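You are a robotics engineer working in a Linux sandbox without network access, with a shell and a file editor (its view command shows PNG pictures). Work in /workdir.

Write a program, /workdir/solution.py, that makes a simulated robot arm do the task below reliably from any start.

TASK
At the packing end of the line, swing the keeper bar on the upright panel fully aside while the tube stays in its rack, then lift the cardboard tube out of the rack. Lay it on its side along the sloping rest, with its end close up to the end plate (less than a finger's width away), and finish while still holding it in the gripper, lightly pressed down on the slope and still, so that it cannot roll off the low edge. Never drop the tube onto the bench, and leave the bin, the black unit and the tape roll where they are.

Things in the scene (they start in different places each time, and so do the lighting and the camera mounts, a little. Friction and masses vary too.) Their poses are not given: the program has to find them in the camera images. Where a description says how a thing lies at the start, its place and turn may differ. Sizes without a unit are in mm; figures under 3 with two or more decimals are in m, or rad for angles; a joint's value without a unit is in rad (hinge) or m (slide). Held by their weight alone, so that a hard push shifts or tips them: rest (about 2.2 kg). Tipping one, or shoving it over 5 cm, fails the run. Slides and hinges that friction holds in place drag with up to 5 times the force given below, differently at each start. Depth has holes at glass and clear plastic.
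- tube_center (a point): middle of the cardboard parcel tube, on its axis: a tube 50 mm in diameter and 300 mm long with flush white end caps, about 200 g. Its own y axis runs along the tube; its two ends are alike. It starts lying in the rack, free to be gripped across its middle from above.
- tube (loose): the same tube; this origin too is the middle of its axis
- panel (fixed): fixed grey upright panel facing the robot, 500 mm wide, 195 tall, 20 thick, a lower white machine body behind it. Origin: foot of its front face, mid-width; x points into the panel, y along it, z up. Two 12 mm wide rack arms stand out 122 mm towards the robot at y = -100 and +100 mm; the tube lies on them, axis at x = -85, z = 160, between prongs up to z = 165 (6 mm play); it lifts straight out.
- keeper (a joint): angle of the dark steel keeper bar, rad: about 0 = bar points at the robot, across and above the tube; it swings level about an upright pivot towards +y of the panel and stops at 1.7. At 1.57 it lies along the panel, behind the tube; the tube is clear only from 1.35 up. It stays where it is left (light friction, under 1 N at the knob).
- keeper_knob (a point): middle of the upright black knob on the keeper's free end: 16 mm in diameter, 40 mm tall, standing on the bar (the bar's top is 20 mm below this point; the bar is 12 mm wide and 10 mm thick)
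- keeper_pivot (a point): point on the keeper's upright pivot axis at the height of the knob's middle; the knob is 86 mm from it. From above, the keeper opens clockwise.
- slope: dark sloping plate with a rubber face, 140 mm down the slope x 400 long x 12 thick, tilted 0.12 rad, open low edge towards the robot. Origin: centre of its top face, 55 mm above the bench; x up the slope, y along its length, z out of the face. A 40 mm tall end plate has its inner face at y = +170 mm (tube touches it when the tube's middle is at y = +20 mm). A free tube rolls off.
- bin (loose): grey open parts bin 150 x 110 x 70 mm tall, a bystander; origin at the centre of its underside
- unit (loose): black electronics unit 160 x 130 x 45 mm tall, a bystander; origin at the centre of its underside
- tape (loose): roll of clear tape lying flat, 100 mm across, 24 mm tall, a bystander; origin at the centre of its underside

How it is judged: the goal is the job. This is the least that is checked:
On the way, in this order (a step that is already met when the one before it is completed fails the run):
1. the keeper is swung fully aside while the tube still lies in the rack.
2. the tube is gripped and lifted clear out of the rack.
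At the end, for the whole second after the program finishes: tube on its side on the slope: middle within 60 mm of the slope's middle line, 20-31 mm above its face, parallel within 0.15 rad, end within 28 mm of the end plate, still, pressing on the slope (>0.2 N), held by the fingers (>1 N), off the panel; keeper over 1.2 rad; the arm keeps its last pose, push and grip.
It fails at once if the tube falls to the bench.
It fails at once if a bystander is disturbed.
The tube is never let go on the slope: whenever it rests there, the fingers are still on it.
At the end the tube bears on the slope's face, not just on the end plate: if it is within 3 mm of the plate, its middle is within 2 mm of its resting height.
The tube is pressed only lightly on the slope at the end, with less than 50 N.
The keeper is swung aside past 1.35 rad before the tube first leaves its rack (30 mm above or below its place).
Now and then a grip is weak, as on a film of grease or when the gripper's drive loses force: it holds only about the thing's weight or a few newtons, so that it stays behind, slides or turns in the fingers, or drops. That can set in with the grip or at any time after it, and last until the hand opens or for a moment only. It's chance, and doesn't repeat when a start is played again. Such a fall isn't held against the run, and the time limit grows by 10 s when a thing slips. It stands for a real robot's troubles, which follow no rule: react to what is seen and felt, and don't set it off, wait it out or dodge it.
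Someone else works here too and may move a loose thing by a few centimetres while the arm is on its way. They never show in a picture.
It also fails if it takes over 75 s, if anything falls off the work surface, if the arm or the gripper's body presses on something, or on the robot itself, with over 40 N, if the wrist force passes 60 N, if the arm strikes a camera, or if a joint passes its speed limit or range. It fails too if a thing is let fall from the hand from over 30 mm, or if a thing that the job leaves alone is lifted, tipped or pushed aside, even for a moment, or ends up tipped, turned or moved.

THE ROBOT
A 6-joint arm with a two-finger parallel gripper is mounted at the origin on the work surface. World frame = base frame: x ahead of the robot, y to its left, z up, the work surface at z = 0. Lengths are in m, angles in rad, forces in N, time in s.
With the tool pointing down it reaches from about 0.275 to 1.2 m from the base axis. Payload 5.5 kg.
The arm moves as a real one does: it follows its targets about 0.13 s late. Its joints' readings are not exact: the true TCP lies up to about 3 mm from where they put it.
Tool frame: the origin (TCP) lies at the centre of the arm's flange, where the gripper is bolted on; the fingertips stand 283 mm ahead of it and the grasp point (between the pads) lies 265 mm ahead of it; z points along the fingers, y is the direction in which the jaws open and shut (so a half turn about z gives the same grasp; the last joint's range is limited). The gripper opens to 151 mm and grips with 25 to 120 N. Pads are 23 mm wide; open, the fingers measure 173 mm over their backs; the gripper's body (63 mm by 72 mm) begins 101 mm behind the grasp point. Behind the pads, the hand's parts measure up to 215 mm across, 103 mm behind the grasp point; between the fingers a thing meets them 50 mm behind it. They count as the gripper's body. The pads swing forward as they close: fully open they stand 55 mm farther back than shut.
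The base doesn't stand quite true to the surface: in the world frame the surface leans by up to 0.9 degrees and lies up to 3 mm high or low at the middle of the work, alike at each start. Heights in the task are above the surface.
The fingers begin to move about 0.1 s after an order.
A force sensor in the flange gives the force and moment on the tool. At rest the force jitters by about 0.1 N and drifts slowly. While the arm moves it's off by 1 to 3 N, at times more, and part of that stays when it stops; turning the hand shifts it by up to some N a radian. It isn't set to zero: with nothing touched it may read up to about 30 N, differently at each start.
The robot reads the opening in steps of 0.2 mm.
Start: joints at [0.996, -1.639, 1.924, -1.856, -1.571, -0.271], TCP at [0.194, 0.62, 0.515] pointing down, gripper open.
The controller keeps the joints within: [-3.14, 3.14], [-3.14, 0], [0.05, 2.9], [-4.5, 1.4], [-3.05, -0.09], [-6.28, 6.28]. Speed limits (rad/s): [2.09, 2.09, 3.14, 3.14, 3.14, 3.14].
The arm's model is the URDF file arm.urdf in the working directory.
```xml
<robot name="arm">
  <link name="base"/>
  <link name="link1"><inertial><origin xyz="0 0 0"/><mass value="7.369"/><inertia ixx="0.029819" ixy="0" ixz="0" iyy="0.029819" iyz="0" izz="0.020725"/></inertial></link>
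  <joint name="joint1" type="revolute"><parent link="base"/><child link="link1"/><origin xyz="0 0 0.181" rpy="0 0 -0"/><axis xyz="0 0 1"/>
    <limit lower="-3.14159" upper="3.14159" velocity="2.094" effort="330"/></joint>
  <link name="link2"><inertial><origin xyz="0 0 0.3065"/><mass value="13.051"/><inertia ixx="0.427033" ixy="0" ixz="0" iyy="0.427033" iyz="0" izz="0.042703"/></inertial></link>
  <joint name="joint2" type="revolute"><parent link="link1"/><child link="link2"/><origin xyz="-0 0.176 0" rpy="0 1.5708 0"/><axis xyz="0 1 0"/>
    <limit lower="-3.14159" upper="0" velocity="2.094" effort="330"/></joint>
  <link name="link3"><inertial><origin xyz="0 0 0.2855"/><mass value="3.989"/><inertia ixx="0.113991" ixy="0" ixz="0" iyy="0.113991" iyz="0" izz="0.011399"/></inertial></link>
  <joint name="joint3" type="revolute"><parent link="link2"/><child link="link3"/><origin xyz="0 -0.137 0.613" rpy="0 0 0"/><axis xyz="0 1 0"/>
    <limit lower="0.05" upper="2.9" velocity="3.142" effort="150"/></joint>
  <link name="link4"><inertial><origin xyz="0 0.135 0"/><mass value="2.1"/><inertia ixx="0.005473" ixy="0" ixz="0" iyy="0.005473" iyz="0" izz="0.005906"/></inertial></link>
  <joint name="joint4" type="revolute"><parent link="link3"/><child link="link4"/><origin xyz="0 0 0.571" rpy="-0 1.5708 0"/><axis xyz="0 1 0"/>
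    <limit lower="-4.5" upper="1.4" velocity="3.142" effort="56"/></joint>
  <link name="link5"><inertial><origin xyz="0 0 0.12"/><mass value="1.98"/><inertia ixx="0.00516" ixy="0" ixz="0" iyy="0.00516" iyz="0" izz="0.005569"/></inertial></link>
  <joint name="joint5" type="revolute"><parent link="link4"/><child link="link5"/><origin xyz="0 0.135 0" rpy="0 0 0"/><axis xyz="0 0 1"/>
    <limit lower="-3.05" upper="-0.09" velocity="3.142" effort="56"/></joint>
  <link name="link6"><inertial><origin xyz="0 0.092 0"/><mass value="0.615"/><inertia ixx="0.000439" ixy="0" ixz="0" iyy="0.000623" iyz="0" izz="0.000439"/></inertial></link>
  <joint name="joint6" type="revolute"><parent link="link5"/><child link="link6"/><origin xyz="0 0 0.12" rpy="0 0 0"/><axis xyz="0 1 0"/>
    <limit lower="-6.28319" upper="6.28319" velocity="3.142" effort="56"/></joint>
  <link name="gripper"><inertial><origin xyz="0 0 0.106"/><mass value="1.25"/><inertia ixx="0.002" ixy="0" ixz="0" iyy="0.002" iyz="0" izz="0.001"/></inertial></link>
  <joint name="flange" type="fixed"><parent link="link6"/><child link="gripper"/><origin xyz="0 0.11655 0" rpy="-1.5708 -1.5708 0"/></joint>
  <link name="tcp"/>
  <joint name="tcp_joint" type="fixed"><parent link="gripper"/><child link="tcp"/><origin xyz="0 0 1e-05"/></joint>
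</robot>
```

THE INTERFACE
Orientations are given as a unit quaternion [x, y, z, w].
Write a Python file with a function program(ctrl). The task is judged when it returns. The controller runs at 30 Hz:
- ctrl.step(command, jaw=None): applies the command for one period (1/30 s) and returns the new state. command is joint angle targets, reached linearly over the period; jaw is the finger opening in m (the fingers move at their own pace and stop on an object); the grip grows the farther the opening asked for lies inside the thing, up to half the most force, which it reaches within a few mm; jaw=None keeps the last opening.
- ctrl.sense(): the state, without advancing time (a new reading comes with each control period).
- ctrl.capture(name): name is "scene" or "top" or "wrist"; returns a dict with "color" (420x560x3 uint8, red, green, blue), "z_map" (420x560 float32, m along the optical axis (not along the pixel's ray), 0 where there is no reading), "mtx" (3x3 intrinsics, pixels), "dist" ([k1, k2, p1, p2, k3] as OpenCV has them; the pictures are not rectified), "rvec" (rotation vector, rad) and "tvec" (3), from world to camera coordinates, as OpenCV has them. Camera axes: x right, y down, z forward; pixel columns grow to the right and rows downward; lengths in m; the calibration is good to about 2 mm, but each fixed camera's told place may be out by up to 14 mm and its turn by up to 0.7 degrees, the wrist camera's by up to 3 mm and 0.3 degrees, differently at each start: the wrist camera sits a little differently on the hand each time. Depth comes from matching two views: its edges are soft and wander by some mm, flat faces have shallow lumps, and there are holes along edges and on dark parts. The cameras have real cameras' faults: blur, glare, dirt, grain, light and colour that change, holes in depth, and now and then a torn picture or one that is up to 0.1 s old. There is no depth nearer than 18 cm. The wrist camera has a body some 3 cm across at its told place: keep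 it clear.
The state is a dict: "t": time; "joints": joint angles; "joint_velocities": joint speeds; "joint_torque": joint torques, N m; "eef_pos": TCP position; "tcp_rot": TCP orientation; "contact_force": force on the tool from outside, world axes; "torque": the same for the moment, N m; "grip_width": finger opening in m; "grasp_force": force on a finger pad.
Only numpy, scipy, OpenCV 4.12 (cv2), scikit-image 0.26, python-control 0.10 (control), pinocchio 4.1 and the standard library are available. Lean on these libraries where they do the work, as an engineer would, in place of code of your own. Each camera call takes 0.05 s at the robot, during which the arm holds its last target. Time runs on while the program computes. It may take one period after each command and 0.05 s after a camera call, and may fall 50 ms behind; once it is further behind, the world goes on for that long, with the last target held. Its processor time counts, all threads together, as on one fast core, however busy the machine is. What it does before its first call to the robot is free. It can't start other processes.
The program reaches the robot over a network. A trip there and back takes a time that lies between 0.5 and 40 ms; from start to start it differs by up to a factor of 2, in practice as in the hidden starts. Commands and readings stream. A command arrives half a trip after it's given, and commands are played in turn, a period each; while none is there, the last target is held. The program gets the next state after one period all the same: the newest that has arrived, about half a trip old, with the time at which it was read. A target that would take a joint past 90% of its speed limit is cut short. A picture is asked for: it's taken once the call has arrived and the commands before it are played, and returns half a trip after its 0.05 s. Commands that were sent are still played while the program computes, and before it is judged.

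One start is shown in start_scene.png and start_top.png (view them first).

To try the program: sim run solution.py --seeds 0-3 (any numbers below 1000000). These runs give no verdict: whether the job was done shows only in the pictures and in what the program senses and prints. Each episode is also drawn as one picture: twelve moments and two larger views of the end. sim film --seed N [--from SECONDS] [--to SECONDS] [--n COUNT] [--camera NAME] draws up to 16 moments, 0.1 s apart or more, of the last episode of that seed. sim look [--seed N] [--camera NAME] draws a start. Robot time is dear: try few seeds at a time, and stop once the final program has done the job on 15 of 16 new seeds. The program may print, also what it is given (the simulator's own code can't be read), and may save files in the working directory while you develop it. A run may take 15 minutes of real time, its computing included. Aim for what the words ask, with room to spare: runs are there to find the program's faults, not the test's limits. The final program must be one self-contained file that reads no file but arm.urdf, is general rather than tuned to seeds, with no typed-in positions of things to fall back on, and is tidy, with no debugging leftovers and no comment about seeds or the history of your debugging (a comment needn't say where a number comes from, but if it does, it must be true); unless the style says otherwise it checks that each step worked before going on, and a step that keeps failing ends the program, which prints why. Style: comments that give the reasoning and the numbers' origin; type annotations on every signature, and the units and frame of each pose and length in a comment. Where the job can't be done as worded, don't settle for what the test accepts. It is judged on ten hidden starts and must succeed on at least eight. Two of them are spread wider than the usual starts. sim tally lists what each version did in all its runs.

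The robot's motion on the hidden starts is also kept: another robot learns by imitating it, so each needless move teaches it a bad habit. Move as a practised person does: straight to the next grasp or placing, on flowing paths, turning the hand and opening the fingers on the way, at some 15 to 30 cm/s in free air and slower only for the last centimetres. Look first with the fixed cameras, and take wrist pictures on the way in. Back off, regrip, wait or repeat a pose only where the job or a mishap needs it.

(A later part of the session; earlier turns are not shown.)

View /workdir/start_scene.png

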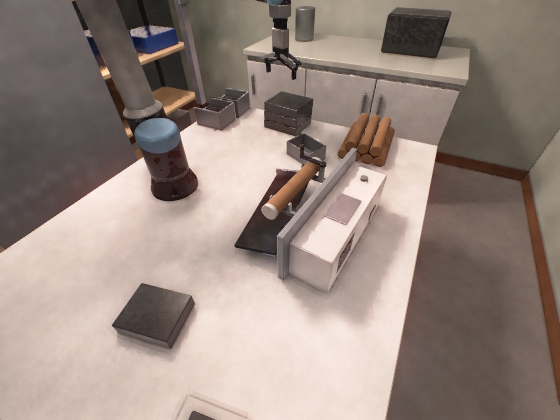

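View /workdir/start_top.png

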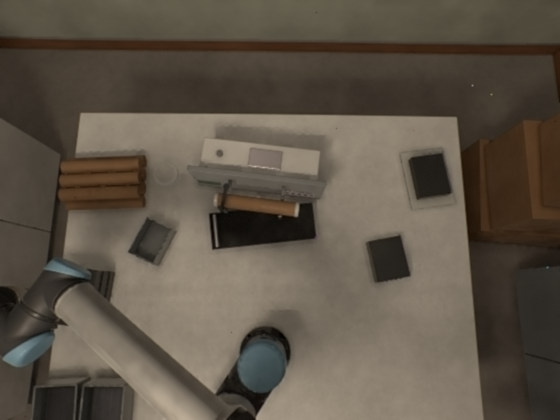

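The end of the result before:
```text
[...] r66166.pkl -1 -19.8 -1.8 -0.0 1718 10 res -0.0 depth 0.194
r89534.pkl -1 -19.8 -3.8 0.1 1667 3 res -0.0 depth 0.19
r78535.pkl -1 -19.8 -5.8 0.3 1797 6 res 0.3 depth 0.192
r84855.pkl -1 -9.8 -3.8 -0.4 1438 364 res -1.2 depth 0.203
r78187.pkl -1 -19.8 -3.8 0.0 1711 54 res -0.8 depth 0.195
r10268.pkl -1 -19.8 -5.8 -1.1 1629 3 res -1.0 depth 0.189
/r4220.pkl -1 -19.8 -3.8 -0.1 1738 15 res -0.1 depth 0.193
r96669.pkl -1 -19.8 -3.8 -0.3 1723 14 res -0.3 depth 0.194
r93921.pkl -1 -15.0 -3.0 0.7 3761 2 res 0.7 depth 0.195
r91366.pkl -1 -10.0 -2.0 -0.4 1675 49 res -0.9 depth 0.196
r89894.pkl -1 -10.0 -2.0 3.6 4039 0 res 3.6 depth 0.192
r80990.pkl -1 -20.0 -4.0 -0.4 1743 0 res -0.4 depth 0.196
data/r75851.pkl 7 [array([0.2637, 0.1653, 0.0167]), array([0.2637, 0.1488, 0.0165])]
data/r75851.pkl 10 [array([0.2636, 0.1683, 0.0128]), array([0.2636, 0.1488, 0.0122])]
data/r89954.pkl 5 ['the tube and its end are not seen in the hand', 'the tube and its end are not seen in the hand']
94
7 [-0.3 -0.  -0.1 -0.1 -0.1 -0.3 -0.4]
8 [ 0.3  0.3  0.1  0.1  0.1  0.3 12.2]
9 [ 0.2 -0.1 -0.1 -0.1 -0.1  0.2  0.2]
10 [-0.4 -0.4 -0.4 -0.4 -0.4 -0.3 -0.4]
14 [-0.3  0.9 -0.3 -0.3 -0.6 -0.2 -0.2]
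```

```bash
cd /workdir && python3 dev/show.py 10268 10.0 11.6 | awk 'NR%1==0' | tail -42; awk 'length>110' solution.py; sim run solution.py --seeds 3015,4000-4007
```

```text
10.22 [418.95  47.85  85.06] 83.21 [ 1.7  2.7 -0.2] [ 0.58  0.04 -0.  ] 0.0491 17.2
10.26 [419.02  47.86  84.52] 82.68 [ 1.9  2.8 -3. ] [0.76 0.01 0.01] 0.0491 16.9
10.29 [419.13  47.77  84.05] 82.14 [ 2.5  2.7 -3.4] [ 0.74 -0.02  0.02] 0.0491 16.9
10.32 [419.19  47.74  83.56] 81.61 [ 2.1  2.7 -3.1] [ 0.65 -0.02  0.01] 0.0491 16.9
10.36 [419.27  47.72  83.09] 81.08 [ 1.8  3.4 -2.6] [ 0.54 -0.02  0.02] 0.0491 16.9
10.39 [419.28  47.73  82.56] 80.54 [ 2.4  2.9 -2.6] [ 0.43 -0.03  0.02] 0.0491 16.9
10.42 [419.32  47.77  82.04] 80.01 [ 2.2  3.4 -2.7] [ 0.33 -0.02  0.02] 0.0491 16.9
10.46 [419.35  47.7   81.52] 79.48 [ 2.3  3.6 -2.6] [ 0.27 -0.03  0.02] 0.0491 16.9
10.49 [419.32  47.74  80.95] 78.94 [ 2.6  3.6 -2.4] [ 0.29 -0.03  0.01] 0.0491 16.9
10.52 [419.38  47.74  80.48] 78.41 [ 2.3  3.6 -2.6] [ 0.3  -0.04  0.02] 0.0491 16.9
10.56 [419.37  47.72  79.96] 77.88 [ 2.4  3.7 -3.1] [ 0.29 -0.04  0.03] 0.0491 16.9
10.59 [419.39  47.71  79.44] 77.34 [ 2.4  4.  -3.2] [ 0.3  -0.03  0.02] 0.0491 16.9
10.62 [419.4   47.72  78.92] 76.81 [ 2.6  3.3 -2.7] [ 0.3  -0.03  0.03] 0.0491 16.9
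10.66 [419.38  47.69  78.37] 76.28 [ 2.9  3.6 -2.6] [ 0.28 -0.03  0.03] 0.0491 16.9
10.69 [419.76  47.6   78.28] 75.74 [  4.8   0.8 -20.9] [1.47 0.98 0.07] 0.0477 58.7
10.72 [420.17  47.47  78.19] 78.28 [  5.9  -0.9 -30.2] [2.07 1.18 0.09] 0.0477 59.0
10.76 [420.57  47.35  78.28] 78.31 [  4.9   1.1 -23.3] [1.33 0.86 0.09] 0.0477 58.8
10.79 [420.58  47.36  78.44] 78.35 [  2.7   4.1 -10.2] [-0.06  0.12  0.08] 0.0475 60.3
10.82 [420.47  47.38  78.58] 78.36 [ 1.2  5.2 -3.4] [-0.53 -0.33  0.03] 0.0475 61.4
10.86 [420.34  47.39  78.6 ] 78.34 [ 1.   5.  -2.4] [-0.28 -0.3   0.01] 0.0475 61.5
10.89 [420.18  47.46  78.57] 78.31 [ 1.6  4.5 -2. ] [-0.19 -0.27  0.02] 0.0475 61.6
10.92 [420.1   47.47  78.54] 78.27 [ 1.3  4.2 -1.6] [-0.14 -0.27  0.01] 0.0475 61.6
10.96 [420.05  47.49  78.54] 78.23 [ 1.3  4.1 -1.7] [-0.13 -0.27  0.01] 0.0475 61.7
10.99 [420.04  47.49  78.5 ] 78.2 [ 1.2  4.3 -1.6] [-0.17 -0.28  0.02] 0.0475 61.7
11.02 [420.05  47.48  78.52] 78.16 [ 1.6  4.  -2.3] [-0.06 -0.22  0.02] 0.0475 61.6
11.06 [420.1   47.48  78.54] 78.13 [ 1.5  3.6 -3.7] [ 0.14 -0.14  0.  ] 0.0475 61.6
11.09 [420.07  47.49  78.5 ] 77.99 [ 2.2  3.  -4.8] [ 0.37 -0.05  0.02] 0.0475 61.6
11.12 [420.09  47.48  78.5 ] 77.97 [ 2.3  2.3 -6.4] [0.69 0.11 0.02] 0.0475 61.6
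11.16 [420.13  47.48  78.51] 77.97 [ 2.9  0.9 -8.9] [1.13 0.29 0.04] 0.0475 61.8
11.19 [420.13  47.46  78.5 ] 77.97 [  3.4   0.3 -10.3] [1.46 0.44 0.04] 0.0475 62.0
11.22 [420.11  47.45  78.47] 77.99 [  3.6  -0.3 -11.2] [1.64 0.5  0.05] 0.0475 62.1
11.26 [420.13  47.43  78.47] 78.01 [  3.6  -0.3 -11.2] [1.67 0.5  0.05] 0.0475 62.1
11.29 [420.12  47.45  78.46] 78.03 [  3.6  -0.1 -11.1] [1.65 0.51 0.04] 0.0475 62.1
11.32 [420.1   47.49  78.44] 78.06 [  3.3   0.1 -10.2] [1.56 0.45 0.06] 0.0475 62.1
11.36 [420.12  47.49  78.46] 78.07 [ 3.4  0.4 -9.9] [1.46 0.42 0.05] 0.0475 62.1
11.39 [420.13  47.45  78.5 ] 78.09 [ 3.   0.6 -9. ] [1.34 0.34 0.06] 0.0475 62.1
11.42 [420.09  47.47  78.46] 78.09 [ 2.9  1.2 -8.6] [1.22 0.3  0.05] 0.0475 62.1
11.46 [420.08  47.48  78.47] 78.1 [ 2.7  1.2 -8.2] [1.12 0.26 0.04] 0.0475 62.1
11.49 [420.14  47.46  78.52] 78.1 [ 2.8  1.3 -7.8] [1.04 0.23 0.03] 0.0475 62.2
11.52 [420.12  47.45  78.51] 78.1 [ 2.9  1.7 -7.5] [0.99 0.2  0.04] 0.0475 62.2
11.56 [420.09  47.48  78.48] 78.1 [ 2.8  1.5 -7.2] [0.95 0.19 0.05] 0.0475 62.2
11.59 [420.1   47.44  78.5 ] 78.1 [ 2.8  1.6 -7.5] [0.93 0.19 0.04] 0.0475 62.2
seed 3015: ran (12.92 s, 0.07 s of it while the program computed)
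  peaks (forces smoothed over 0.04 s; joint_speed as a share of its limit): {'wrist_N': 14.36, 'joint_speed': 0.51}; upsets: ['rest was moved 17 mm at 3.5 s']
  printed:
    done: pressing with 8 N, 10 mm from the end plate, 0 mm off the middle line
seed 4000: ran (14.61 s, 1.29 s of it while the program computed)
  peaks (forces smoothed over 0.04 s; joint_speed as a share of its limit): {'wrist_N': 15.82, 'joint_speed': 0.5}; upsets: ['rest was moved 28 mm at 10.1 s']
  printed:
    done: pressing with 8 N, 9 mm from the end plate, 1 mm off the middle line
seed 4001: ran (17.57 s, 0.18 s of it while the program computed)
  peaks (forces smoothed over 0.04 s; joint_speed as a share of its limit): {'wrist_N': 19.68, 'joint_speed': 0.51}
  printed:
    the grip is unsound; gripping again
    done: pressing with 7 N, 10 mm from the end plate, 0 mm off the middle line
seed 4002: ran (12.99 s, 0.64 s of it while the program computed)
  peaks (forces smoothed over 0.04 s; joint_speed as a share of its limit): {'wrist_N': 8.36, 'joint_speed': 0.5}; upsets: ['rest was moved 17 mm at 4.3 s']
  printed:
    done: pressing with 8 N, 11 mm from the end plate, 28 mm off the middle line
seed 4003: ran (13.54 s)
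  peaks (forces smoothed over 0.04 s; joint_speed as a share of its limit): {'wrist_N': 12.1, 'joint_speed': 0.53}
  printed:
    done: pressing with 8 N, 10 mm from the end plate, 9 mm off the middle line
seed 4004: ran (12.92 s)
  peaks (forces smoothed over 0.04 s; joint_speed as a share of its limit): {'wrist_N': 10.14, 'joint_speed': 0.52}; upsets: ['rest was moved 32 mm at 3.6 s']
  printed:
    done: pressing with 3 N, 11 mm from the end plate, 44 mm off the middle line
seed 4005: ran (12.48 s)
  peaks (forces smoothed over 0.04 s; joint_speed as a share of its limit): {'wrist_N': 10.99, 'joint_speed': 0.5}
  printed:
    done: pressing with 8 N, 11 mm from the end plate, 0 mm off the middle line
seed 4006: ran (18.56 s, 0.68 s of it while the program computed)
  peaks (forces smoothed over 0.04 s; joint_speed as a share of its limit): {'wrist_N': 15.15, 'joint_speed': 0.53}
  printed:
    the hand met 42 N where it expected none
    done: pressing with 8 N, 11 mm from the end plate, 40 mm off the middle line
seed 4007: ran (13.05 s)
  peaks (forces smoothed over 0.04 s; joint_speed as a share of its limit): {'wrist_N': 13.04, 'joint_speed': 0.49}; upsets: ['rest was moved 26 mm at 8.6 s']
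  printed:
    done: pressing with 8 N, 11 mm from the end plate, 1 mm off the middle line
seed 3015 drawn, picture: /workdir/pics/film_131_3015.png
seed 4000 drawn, picture: /workdir/pics/film_131_4000.png
seed 4001 drawn, picture: /workdir/pics/film_131_4001.png
seed 4002 drawn, picture: /workdir/pics/film_131_4002.png
seed 4003 drawn, picture: /workdir/pics/film_131_4003.png
seed 4004 drawn, picture: /workdir/pics/film_131_4004.png
seed 4005 drawn, picture: /workdir/pics/film_131_4005.png
seed 4006 drawn, picture: /workdir/pics/film_131_4006.png
seed 4007 drawn, picture: /workdir/pics/film_131_4007.png
9 run
```

View /workdir/pics/film_131_4006.png

```bash
cd /workdir && sim film --seed 4006 --from 7.4 --to 13.4 --n 16 --camera wrist; sim film --seed 4004 --from 9.8 --to 12.9 --n 8 --camera wrist; sim run dev/rec.py --seeds 4006,4004
```

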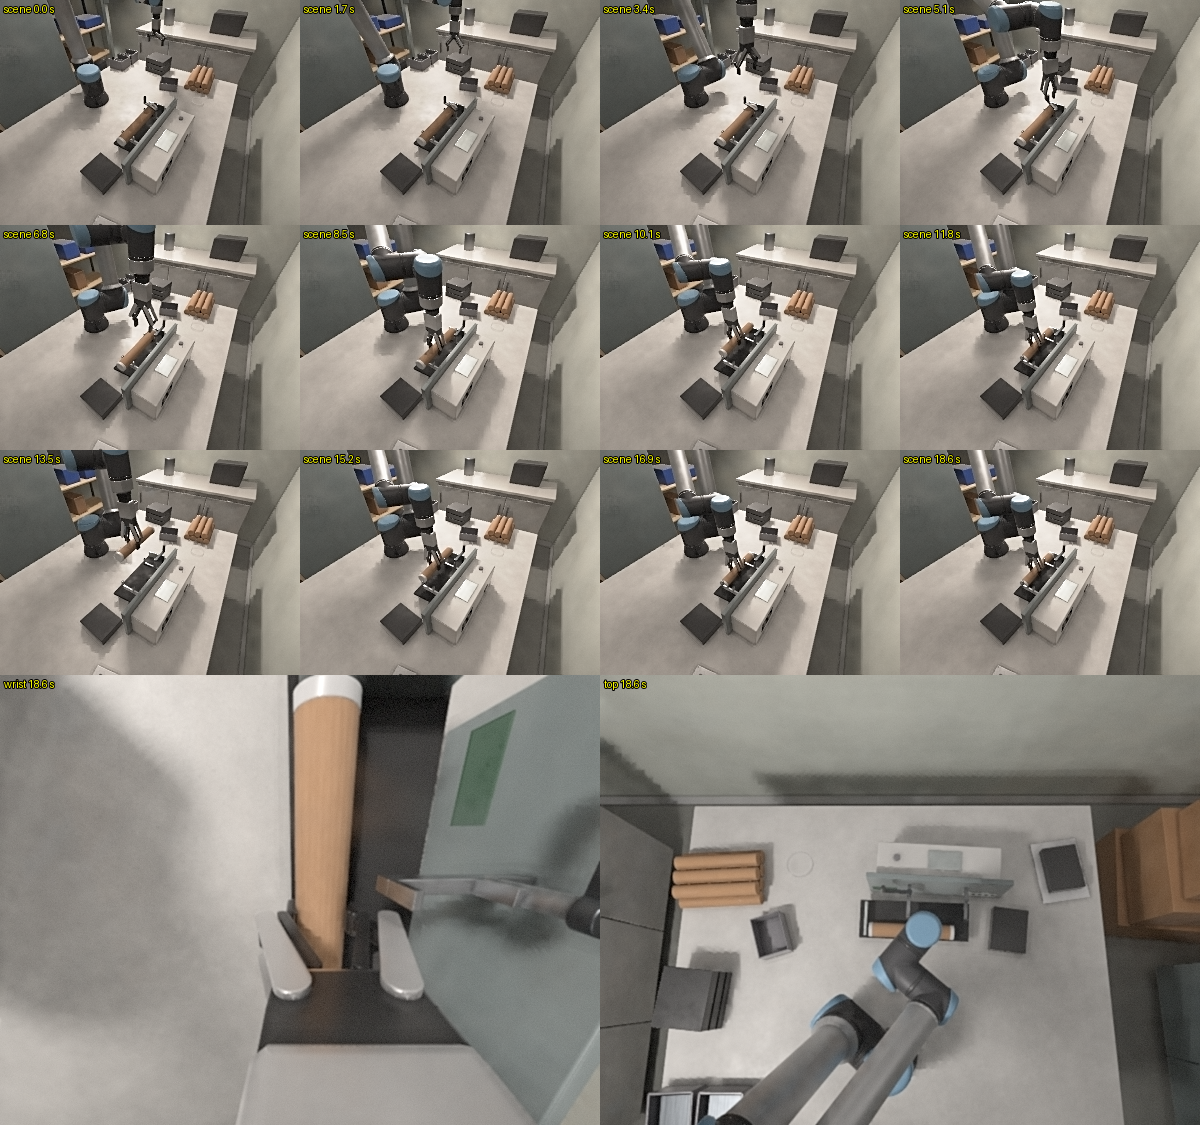

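```text
picture: /workdir/pics/part_5_4006.png
picture: /workdir/pics/part_6_4004.png
seed 4006: ran (12.78 s)
  peaks (forces smoothed over 0.04 s; joint_speed as a share of its limit): {'wrist_N': 15.05, 'joint_speed': 0.53}
  printed:
    cpu 0.096 0.1
        measure_keeper (Place(x=0.5860, y=-0.1720, yaw=-0.0748), 0.1613)
        measure_slope Place(x=0.4760, y=-0.0885, yaw=-0.0600)
        measure_keeper (Place(x=0.5864, y=-0.1731, yaw=-0.0757), 1.5354)
        measure_tube Tube(place=Place(x=0.5027, y=-0.1688, yaw=1.4865), height=0.1595, pitch=-0.0001)
        measure_slope Place(x=0.4782, y=-0.0861, yaw=-0.0600)
        measure_hold Hold(reach=0.2639, end=0.1786, pitch=0.0054)
        measure_slope Place(x=0.4762, y=-0.0866, yaw=-0.0600)
        measure_hold Hold(reach=0.2639, end=0.1785, pitch=0.0065)
        measure_slope Place(x=0.4761, y=-0.0871, yaw=-0.0600)
        measure_hold Hold(reach=0.2640, end=0.1783, pitch=0.0109)
        plan Laying(up_slope=-0.0400, lean=0.1200, grip=-0.0283, stand_off=0.0000) rel [-0.1166  0.0875]
        measure_hold Hold(reach=0.2640, end=0.1782, pitch=0.0242)
        measure_slope Place(x=0.4762, y=-0.0867, yaw=-0.0600)
    done: pressing with 8 N, 11 mm from the end plate, 40 mm off the middle line
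        final [ 0.0001 -0.0007 -0.0001  0.0001  0.0003 -0.0002] [-3.2912  1.8164  8.2505] 62.686607837677
    rec 92307
seed 4004: ran (12.63 s, 0.05 s of it while the program computed)
  peaks (forces smoothed over 0.04 s; joint_speed as a share of its limit): {'wrist_N': 12.29, 'joint_speed': 0.52}; upsets: ['rest was moved 32 mm at 3.7 s']
  printed:
    cpu 0.092 0.1583
        measure_keeper (Place(x=0.5984, y=-0.1408, yaw=-0.0991), 0.1405)
        measure_slope Place(x=0.4726, y=-0.0598, yaw=0.0600)
        measure_keeper (Place(x=0.6010, y=-0.1414, yaw=-0.0994), 1.5183)
        measure_tube Tube(place=Place(x=0.5159, y=-0.1319, yaw=1.4822), height=0.1597, pitch=0.0000)
        measure_slope Place(x=0.4726, y=-0.0921, yaw=0.0600)
        measure_hold Hold(reach=0.2635, end=0.1491, pitch=-0.0035)
        measure_slope Place(x=0.4726, y=-0.0932, yaw=0.0600)
        measure_hold Hold(reach=0.2634, end=0.1490, pitch=-0.0025)
        measure_slope Place(x=0.4706, y=-0.0929, yaw=0.0600)
        measure_hold Hold(reach=0.2635, end=0.1490, pitch=0.0024)
        plan Laying(up_slope=-0.0440, lean=0.1200, grip=0.0010, stand_off=0.0000) rel [-0.1362  0.0452]
        measure_hold Hold(reach=0.2634, end=0.1490, pitch=0.0030)
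        measure_slope Place(x=0.4706, y=-0.0928, yaw=0.0600)
    done: pressing with 8 N, 10 mm from the end plate, 44 mm off the middle line
        final [-0.     -0.0001 -0.0001  0.0001 -0.0001 -0.    ] [-3.1825  2.2222  8.4436] 62.75712087750435
    rec 6938
seed 4004 drawn, picture: /workdir/pics/film_133_4004.png
seed 4006 drawn, picture: /workdir/pics/film_133_4006.png
2 run
```

View /workdir/pics/part_5_4006.png

```bash
cd /workdir && python3 dev/show.py 92307 10.6 12.6; python3 -c "
import cv2,numpy as np
L=lambda f:cv2.imread('pics/'+f)[675:,:600][:330,190:470]
cv2.imwrite('w2.png',np.hstack([L('film_131_4004.png'),L('film_133_4004.png'),L('film_131_4006.png'),L('film_133_4006.png')]))"
```

View /workdir/w2.png

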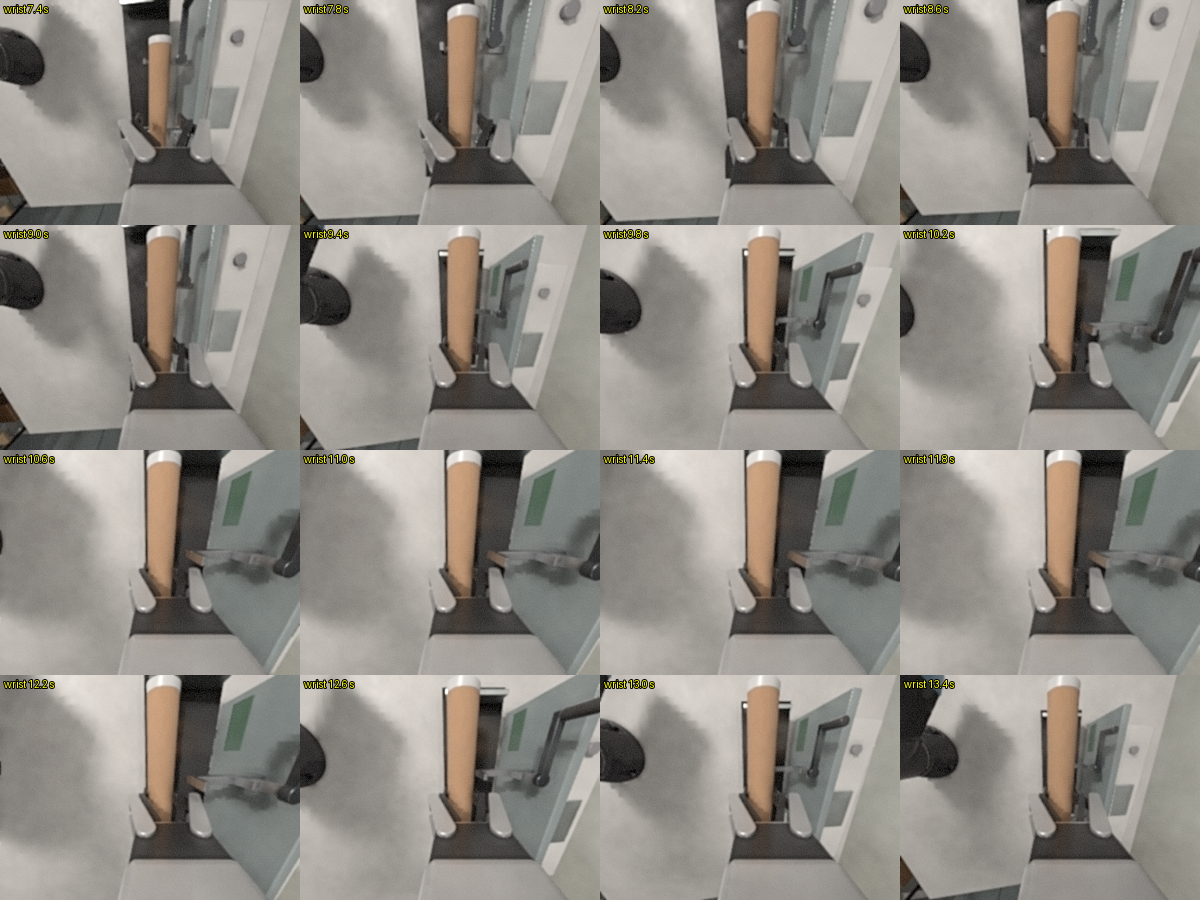

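```text
10.63 [ 435.15 -102.93   73.86] 73.03 [-0.6  0.9  0.5] [ 0.39 -0.12  0.01] 0.0475 62.1
10.67 [ 435.2  -102.97   73.7 ] 72.76 [  3.7  -4.9 -15.6] [ 2.73  1.51 -0.01] 0.0475 63.5
10.7 [ 435.35 -103.09   73.67] 73.7 [  3.   -3.9 -16.4] [ 2.43  1.44 -0.09] 0.0475 63.7
10.73 [ 435.5  -103.17   73.73] 73.73 [  2.5  -2.9 -14.5] [ 2.05  1.25 -0.13] 0.0475 63.7
10.77 [ 435.51 -103.11   73.78] 73.77 [ 0.9 -1.1 -8.3] [ 1.23  0.66 -0.11] 0.0475 63.1
10.8 [ 435.44 -103.17   73.84] 73.77 [-0.8  1.3 -3. ] [ 0.26  0.02 -0.11] 0.0475 62.6
10.83 [ 435.42 -103.13   73.88] 73.74 [-1.4  1.7 -1. ] [ 0.03 -0.18 -0.02] 0.0475 62.4
10.87 [ 435.36 -103.08   73.84] 73.7 [-1.7  1.8 -0.6] [ 0.04 -0.19  0.01] 0.0475 62.3
10.9 [ 435.37 -103.1    73.89] 73.65 [-1.7  1.7 -0.8] [ 0.01 -0.19  0.01] 0.0475 62.3
10.93 [ 435.38 -103.1    73.9 ] 73.61 [-1.4  1.8 -1.1] [ 0.02 -0.16 -0.  ] 0.0475 62.3
10.97 [ 435.34 -103.06   73.82] 73.57 [-1.2  1.5 -2.3] [ 0.17 -0.05 -0.  ] 0.0475 62.3
11.0 [ 435.4  -103.12   73.9 ] 73.54 [-0.8  1.  -3.5] [ 0.36  0.08 -0.02] 0.0475 62.2
11.03 [ 435.37 -103.09   73.85] 73.51 [-0.4  0.7 -4.6] [ 0.58  0.22 -0.03] 0.0475 62.3
11.07 [ 435.39 -103.12   73.83] 73.49 [-0.4  0.  -6. ] [ 0.78  0.36 -0.03] 0.0475 62.4
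11.1 [ 435.37 -103.11   73.81] 73.48 [ 0.3 -0.5 -6.9] [ 0.98  0.48 -0.03] 0.0475 62.5
11.13 [ 435.4  -103.13   73.8 ] 73.48 [ 0.2 -0.9 -7.7] [ 1.11  0.58 -0.02] 0.0475 62.6
11.17 [ 435.37 -103.14   73.78] 73.48 [ 0.7 -1.  -8.4] [ 1.2   0.64 -0.03] 0.0475 62.6
11.2 [ 435.41 -103.11   73.81] 73.48 [ 0.7 -1.2 -8.4] [ 1.28  0.66 -0.04] 0.0475 62.7
11.23 [ 435.41 -103.12   73.82] 73.49 [ 0.8 -1.4 -8.4] [ 1.31  0.69 -0.04] 0.0475 62.7
11.27 [ 435.4  -103.11   73.77] 73.49 [ 0.7 -1.3 -8.7] [ 1.29  0.67 -0.03] 0.0475 62.7
11.3 [ 435.37 -103.1    73.77] 73.5 [ 0.6 -1.3 -8.5] [ 1.28  0.68 -0.03] 0.0475 62.7
11.33 [ 435.39 -103.13   73.8 ] 73.5 [ 0.8 -1.3 -8. ] [ 1.27  0.66 -0.03] 0.0475 62.7
11.42 [ 435.42 -103.15   73.82] 73.5 [ 0.6 -1.1 -8.2] [ 1.23  0.64 -0.03] 0.0475 62.7
11.45 [ 435.39 -103.11   73.81] 73.5 [ 0.5 -1.1 -8. ] [ 1.21  0.63 -0.03] 0.0475 62.7
11.48 [ 435.4 -103.1   73.8] 73.5 [ 0.6 -1.3 -8. ] [ 1.22  0.63 -0.03] 0.0475 62.7
```

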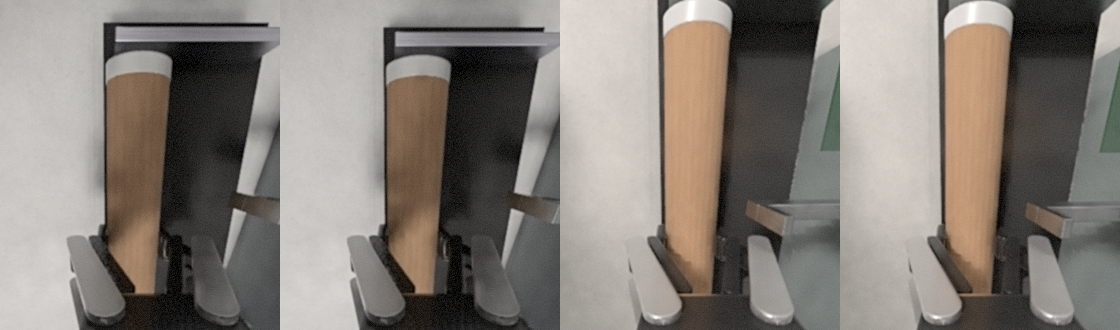

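```bash
cd /workdir && sim run solution.py --seeds 4008-4015 && python3 -c "
import cv2,numpy as np,glob
t=[]
for s in range(4000,4016):
    f=sorted(glob.glob(f'pics/film_*_{s}.png'))[0]
    im=cv2.imread(f)[675:]
    w=im[:330,190:470]; top=cv2.resize(im[90:330,680:1120],(280,153))
    t.append(cv2.putText(np.vstack([w,top]),str(s),(5,20),0,.7,(0,0,255),2))
cv2.imwrite('w.png',np.vstack([np.hstack(t[:4]),np.hstack(t[4:8])]))
cv2.imwrite('v.png',np.vstack([np.hstack(t[8:12]),np.hstack(t[12:])]))
"; sim tally | tail -12; python3 -m pyflakes solution.py 2>&1 | head
```

View /workdir/w.png

View /workdir/v.png

```text
seed 4008: ran (13.5 s, 0.22 s of it while the program computed)
  peaks (forces smoothed over 0.04 s; joint_speed as a share of its limit): {'wrist_N': 11.25, 'joint_speed': 0.53}; upsets: ['rest was moved 23 mm at 9.4 s']
  printed:
    done: pressing with 8 N, 11 mm from the end plate, 32 mm off the middle line
seed 4009: ran (12.73 s, 0.32 s of it while the program computed)
  peaks (forces smoothed over 0.04 s; joint_speed as a share of its limit): {'wrist_N': 13.03, 'joint_speed': 0.52}
  printed:
    done: pressing with 8 N, 11 mm from the end plate, 38 mm off the middle line
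seed 4010: ran (13.01 s, 0.46 s of it while the program computed)
  peaks (forces smoothed over 0.04 s; joint_speed as a share of its limit): {'wrist_N': 13.99, 'joint_speed': 0.53}; upsets: ['rest was moved 19 mm at 4.2 s']
  printed:
    done: pressing with 8 N, 11 mm from the end plate, 8 mm off the middle line
seed 4011: ran (13.81 s, 0.23 s of it while the program computed)
  peaks (forces smoothed over 0.04 s; joint_speed as a share of its limit): {'wrist_N': 11.13, 'joint_speed': 0.51}; upsets: ['rest was moved 21 mm at 9.6 s']
  printed:
    done: pressing with 9 N, 9 mm from the end plate, 1 mm off the middle line
seed 4012: ran (13.47 s, 0.05 s of it while the program computed)
  peaks (forces smoothed over 0.04 s; joint_speed as a share of its limit): {'wrist_N': 11.68, 'joint_speed': 0.52}
  printed:
    done: pressing with 8 N, 10 mm from the end plate, 24 mm off the middle line
seed 4013: ran (12.35 s, 0.11 s of it while the program computed)
  peaks (forces smoothed over 0.04 s; joint_speed as a share of its limit): {'wrist_N': 15.69, 'joint_speed': 0.51}
  printed:
    done: pressing with 8 N, 9 mm from the end plate, 1 mm off the middle line
seed 4014: ran (13.07 s, 0.19 s of it while the program computed)
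  peaks (forces smoothed over 0.04 s; joint_speed as a share of its limit): {'wrist_N': 13.43, 'joint_speed': 0.5}; upsets: ['rest was moved 34 mm at 8.9 s']
  printed:
    done: pressing with 8 N, 11 mm from the end plate, 0 mm off the middle line
seed 4015: ran (13.15 s, 0.33 s of it while the program computed)
  peaks (forces smoothed over 0.04 s; joint_speed as a share of its limit): {'wrist_N': 11.07, 'joint_speed': 0.51}
  printed:
    done: pressing with 8 N, 11 mm from the end plate, 1 mm off the middle line
seed 4008 drawn, picture: /workdir/pics/film_141_4008.png
seed 4009 drawn, picture: /workdir/pics/film_141_4009.png
seed 4010 drawn, picture: /workdir/pics/film_141_4010.png
seed 4011 drawn, picture: /workdir/pics/film_141_4011.png
seed 4012 drawn, picture: /workdir/pics/film_141_4012.png
seed 4013 drawn, picture: /workdir/pics/film_141_4013.png
seed 4014 drawn, picture: /workdir/pics/film_141_4014.png
seed 4015 drawn, picture: /workdir/pics/film_141_4015.png
8 run
version 24, dev/weakF.py: 1 runs, on seeds 112; peak wrist force 13 N, highest fall 0 mm, largest shift of a thing to be left alone 0 mm
version 25, dev/turn.py: 1 runs, on seeds 113; peak wrist force 12 N, highest fall 0 mm, largest shift of a thing to be left alone 0 mm
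version 26, dev/turn.py: 1 runs, on seeds 113; peak wrist force 50 N, highest fall 0 mm, largest shift of a thing to be left alone 0 mm
version 27, dev/turn.py: 1 runs, on seeds 113; peak wrist force 13 N, highest fall 0 mm, largest shift of a thing to be left alone 0 mm
version 28, dev/turn.py: 1 runs, on seeds 113; peak wrist force 11 N, highest fall 0 mm, largest shift of a thing to be left alone 0 mm
version 29, dev/turn.py: 1 runs, on seeds 113; peak wrist force 20 N, highest fall 0 mm, largest shift of a thing to be left alone 0 mm
version 30, solution.py: 16 runs, on seeds 2000-2015; peak wrist force 15 N, highest fall 0 mm, largest shift of a thing to be left alone 0 mm
version 31, dev/rec.py: 1 runs, on seeds 2013; peak wrist force 15 N, highest fall 0 mm, largest shift of a thing to be left alone 0 mm
version 32, solution.py: 16 runs, on seeds 3000-3015; peak wrist force 20 N, highest fall 0 mm, largest shift of a thing to be left alone 0 mm
version 33, dev/rec.py: 3 runs, on seeds 3000,3012,3015; peak wrist force 26 N, highest fall 0 mm, largest shift of a thing to be left alone 0 mm
version 34, solution.py as it stands: 17 runs, on seeds 3015,4000-4015; peak wrist force 20 N, highest fall 0 mm, largest shift of a thing to be left alone 0 mm
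version 35, dev/rec.py: 2 runs, on seeds 4004,4006; peak wrist force 15 N, highest fall 0 mm, largest shift of a thing to be left alone 0 mm
```

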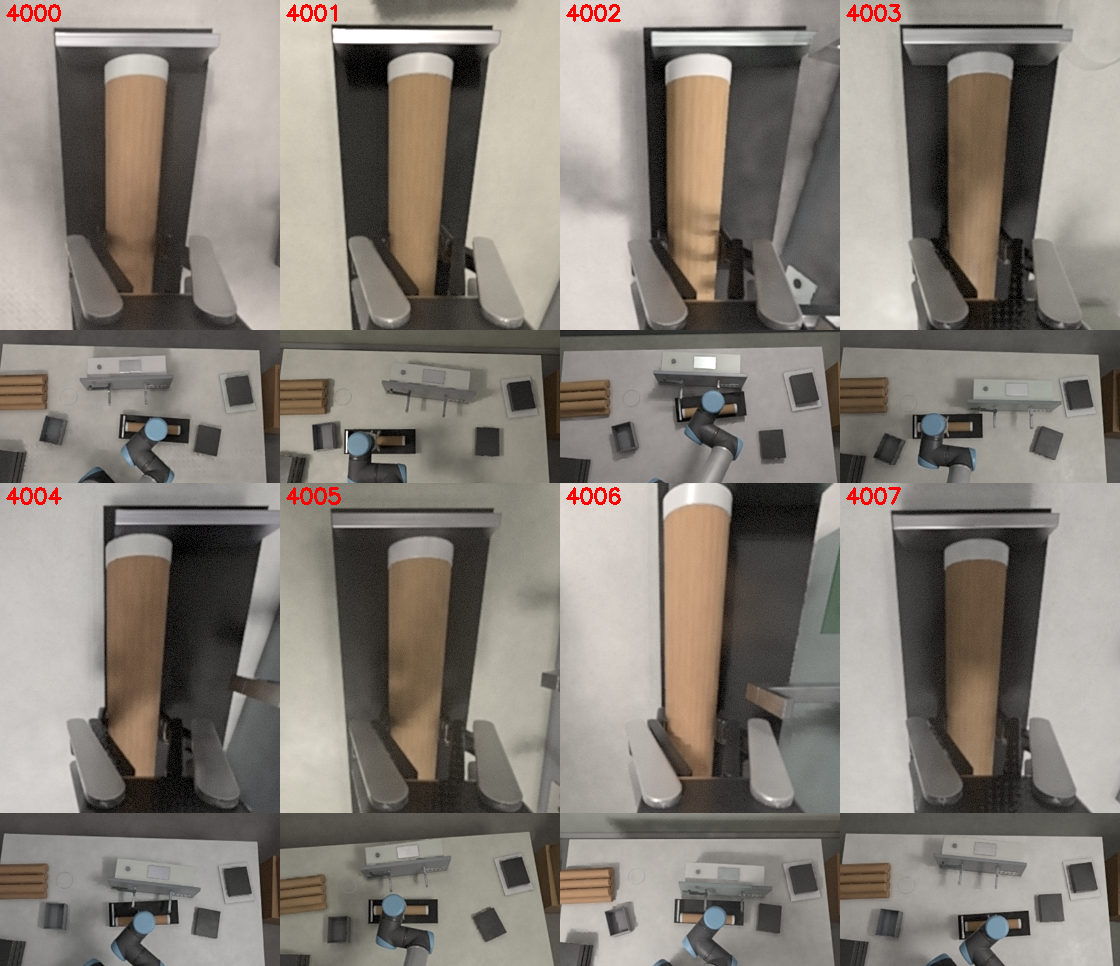

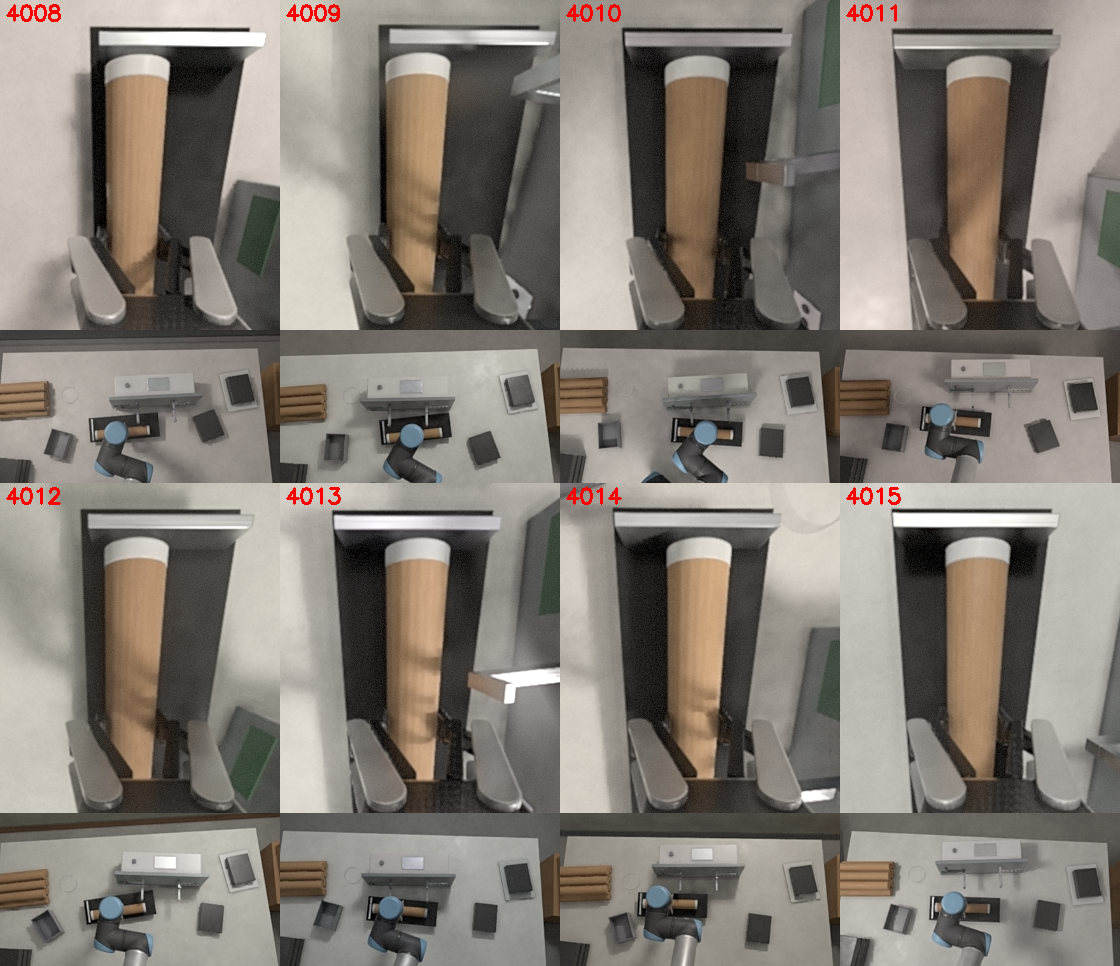

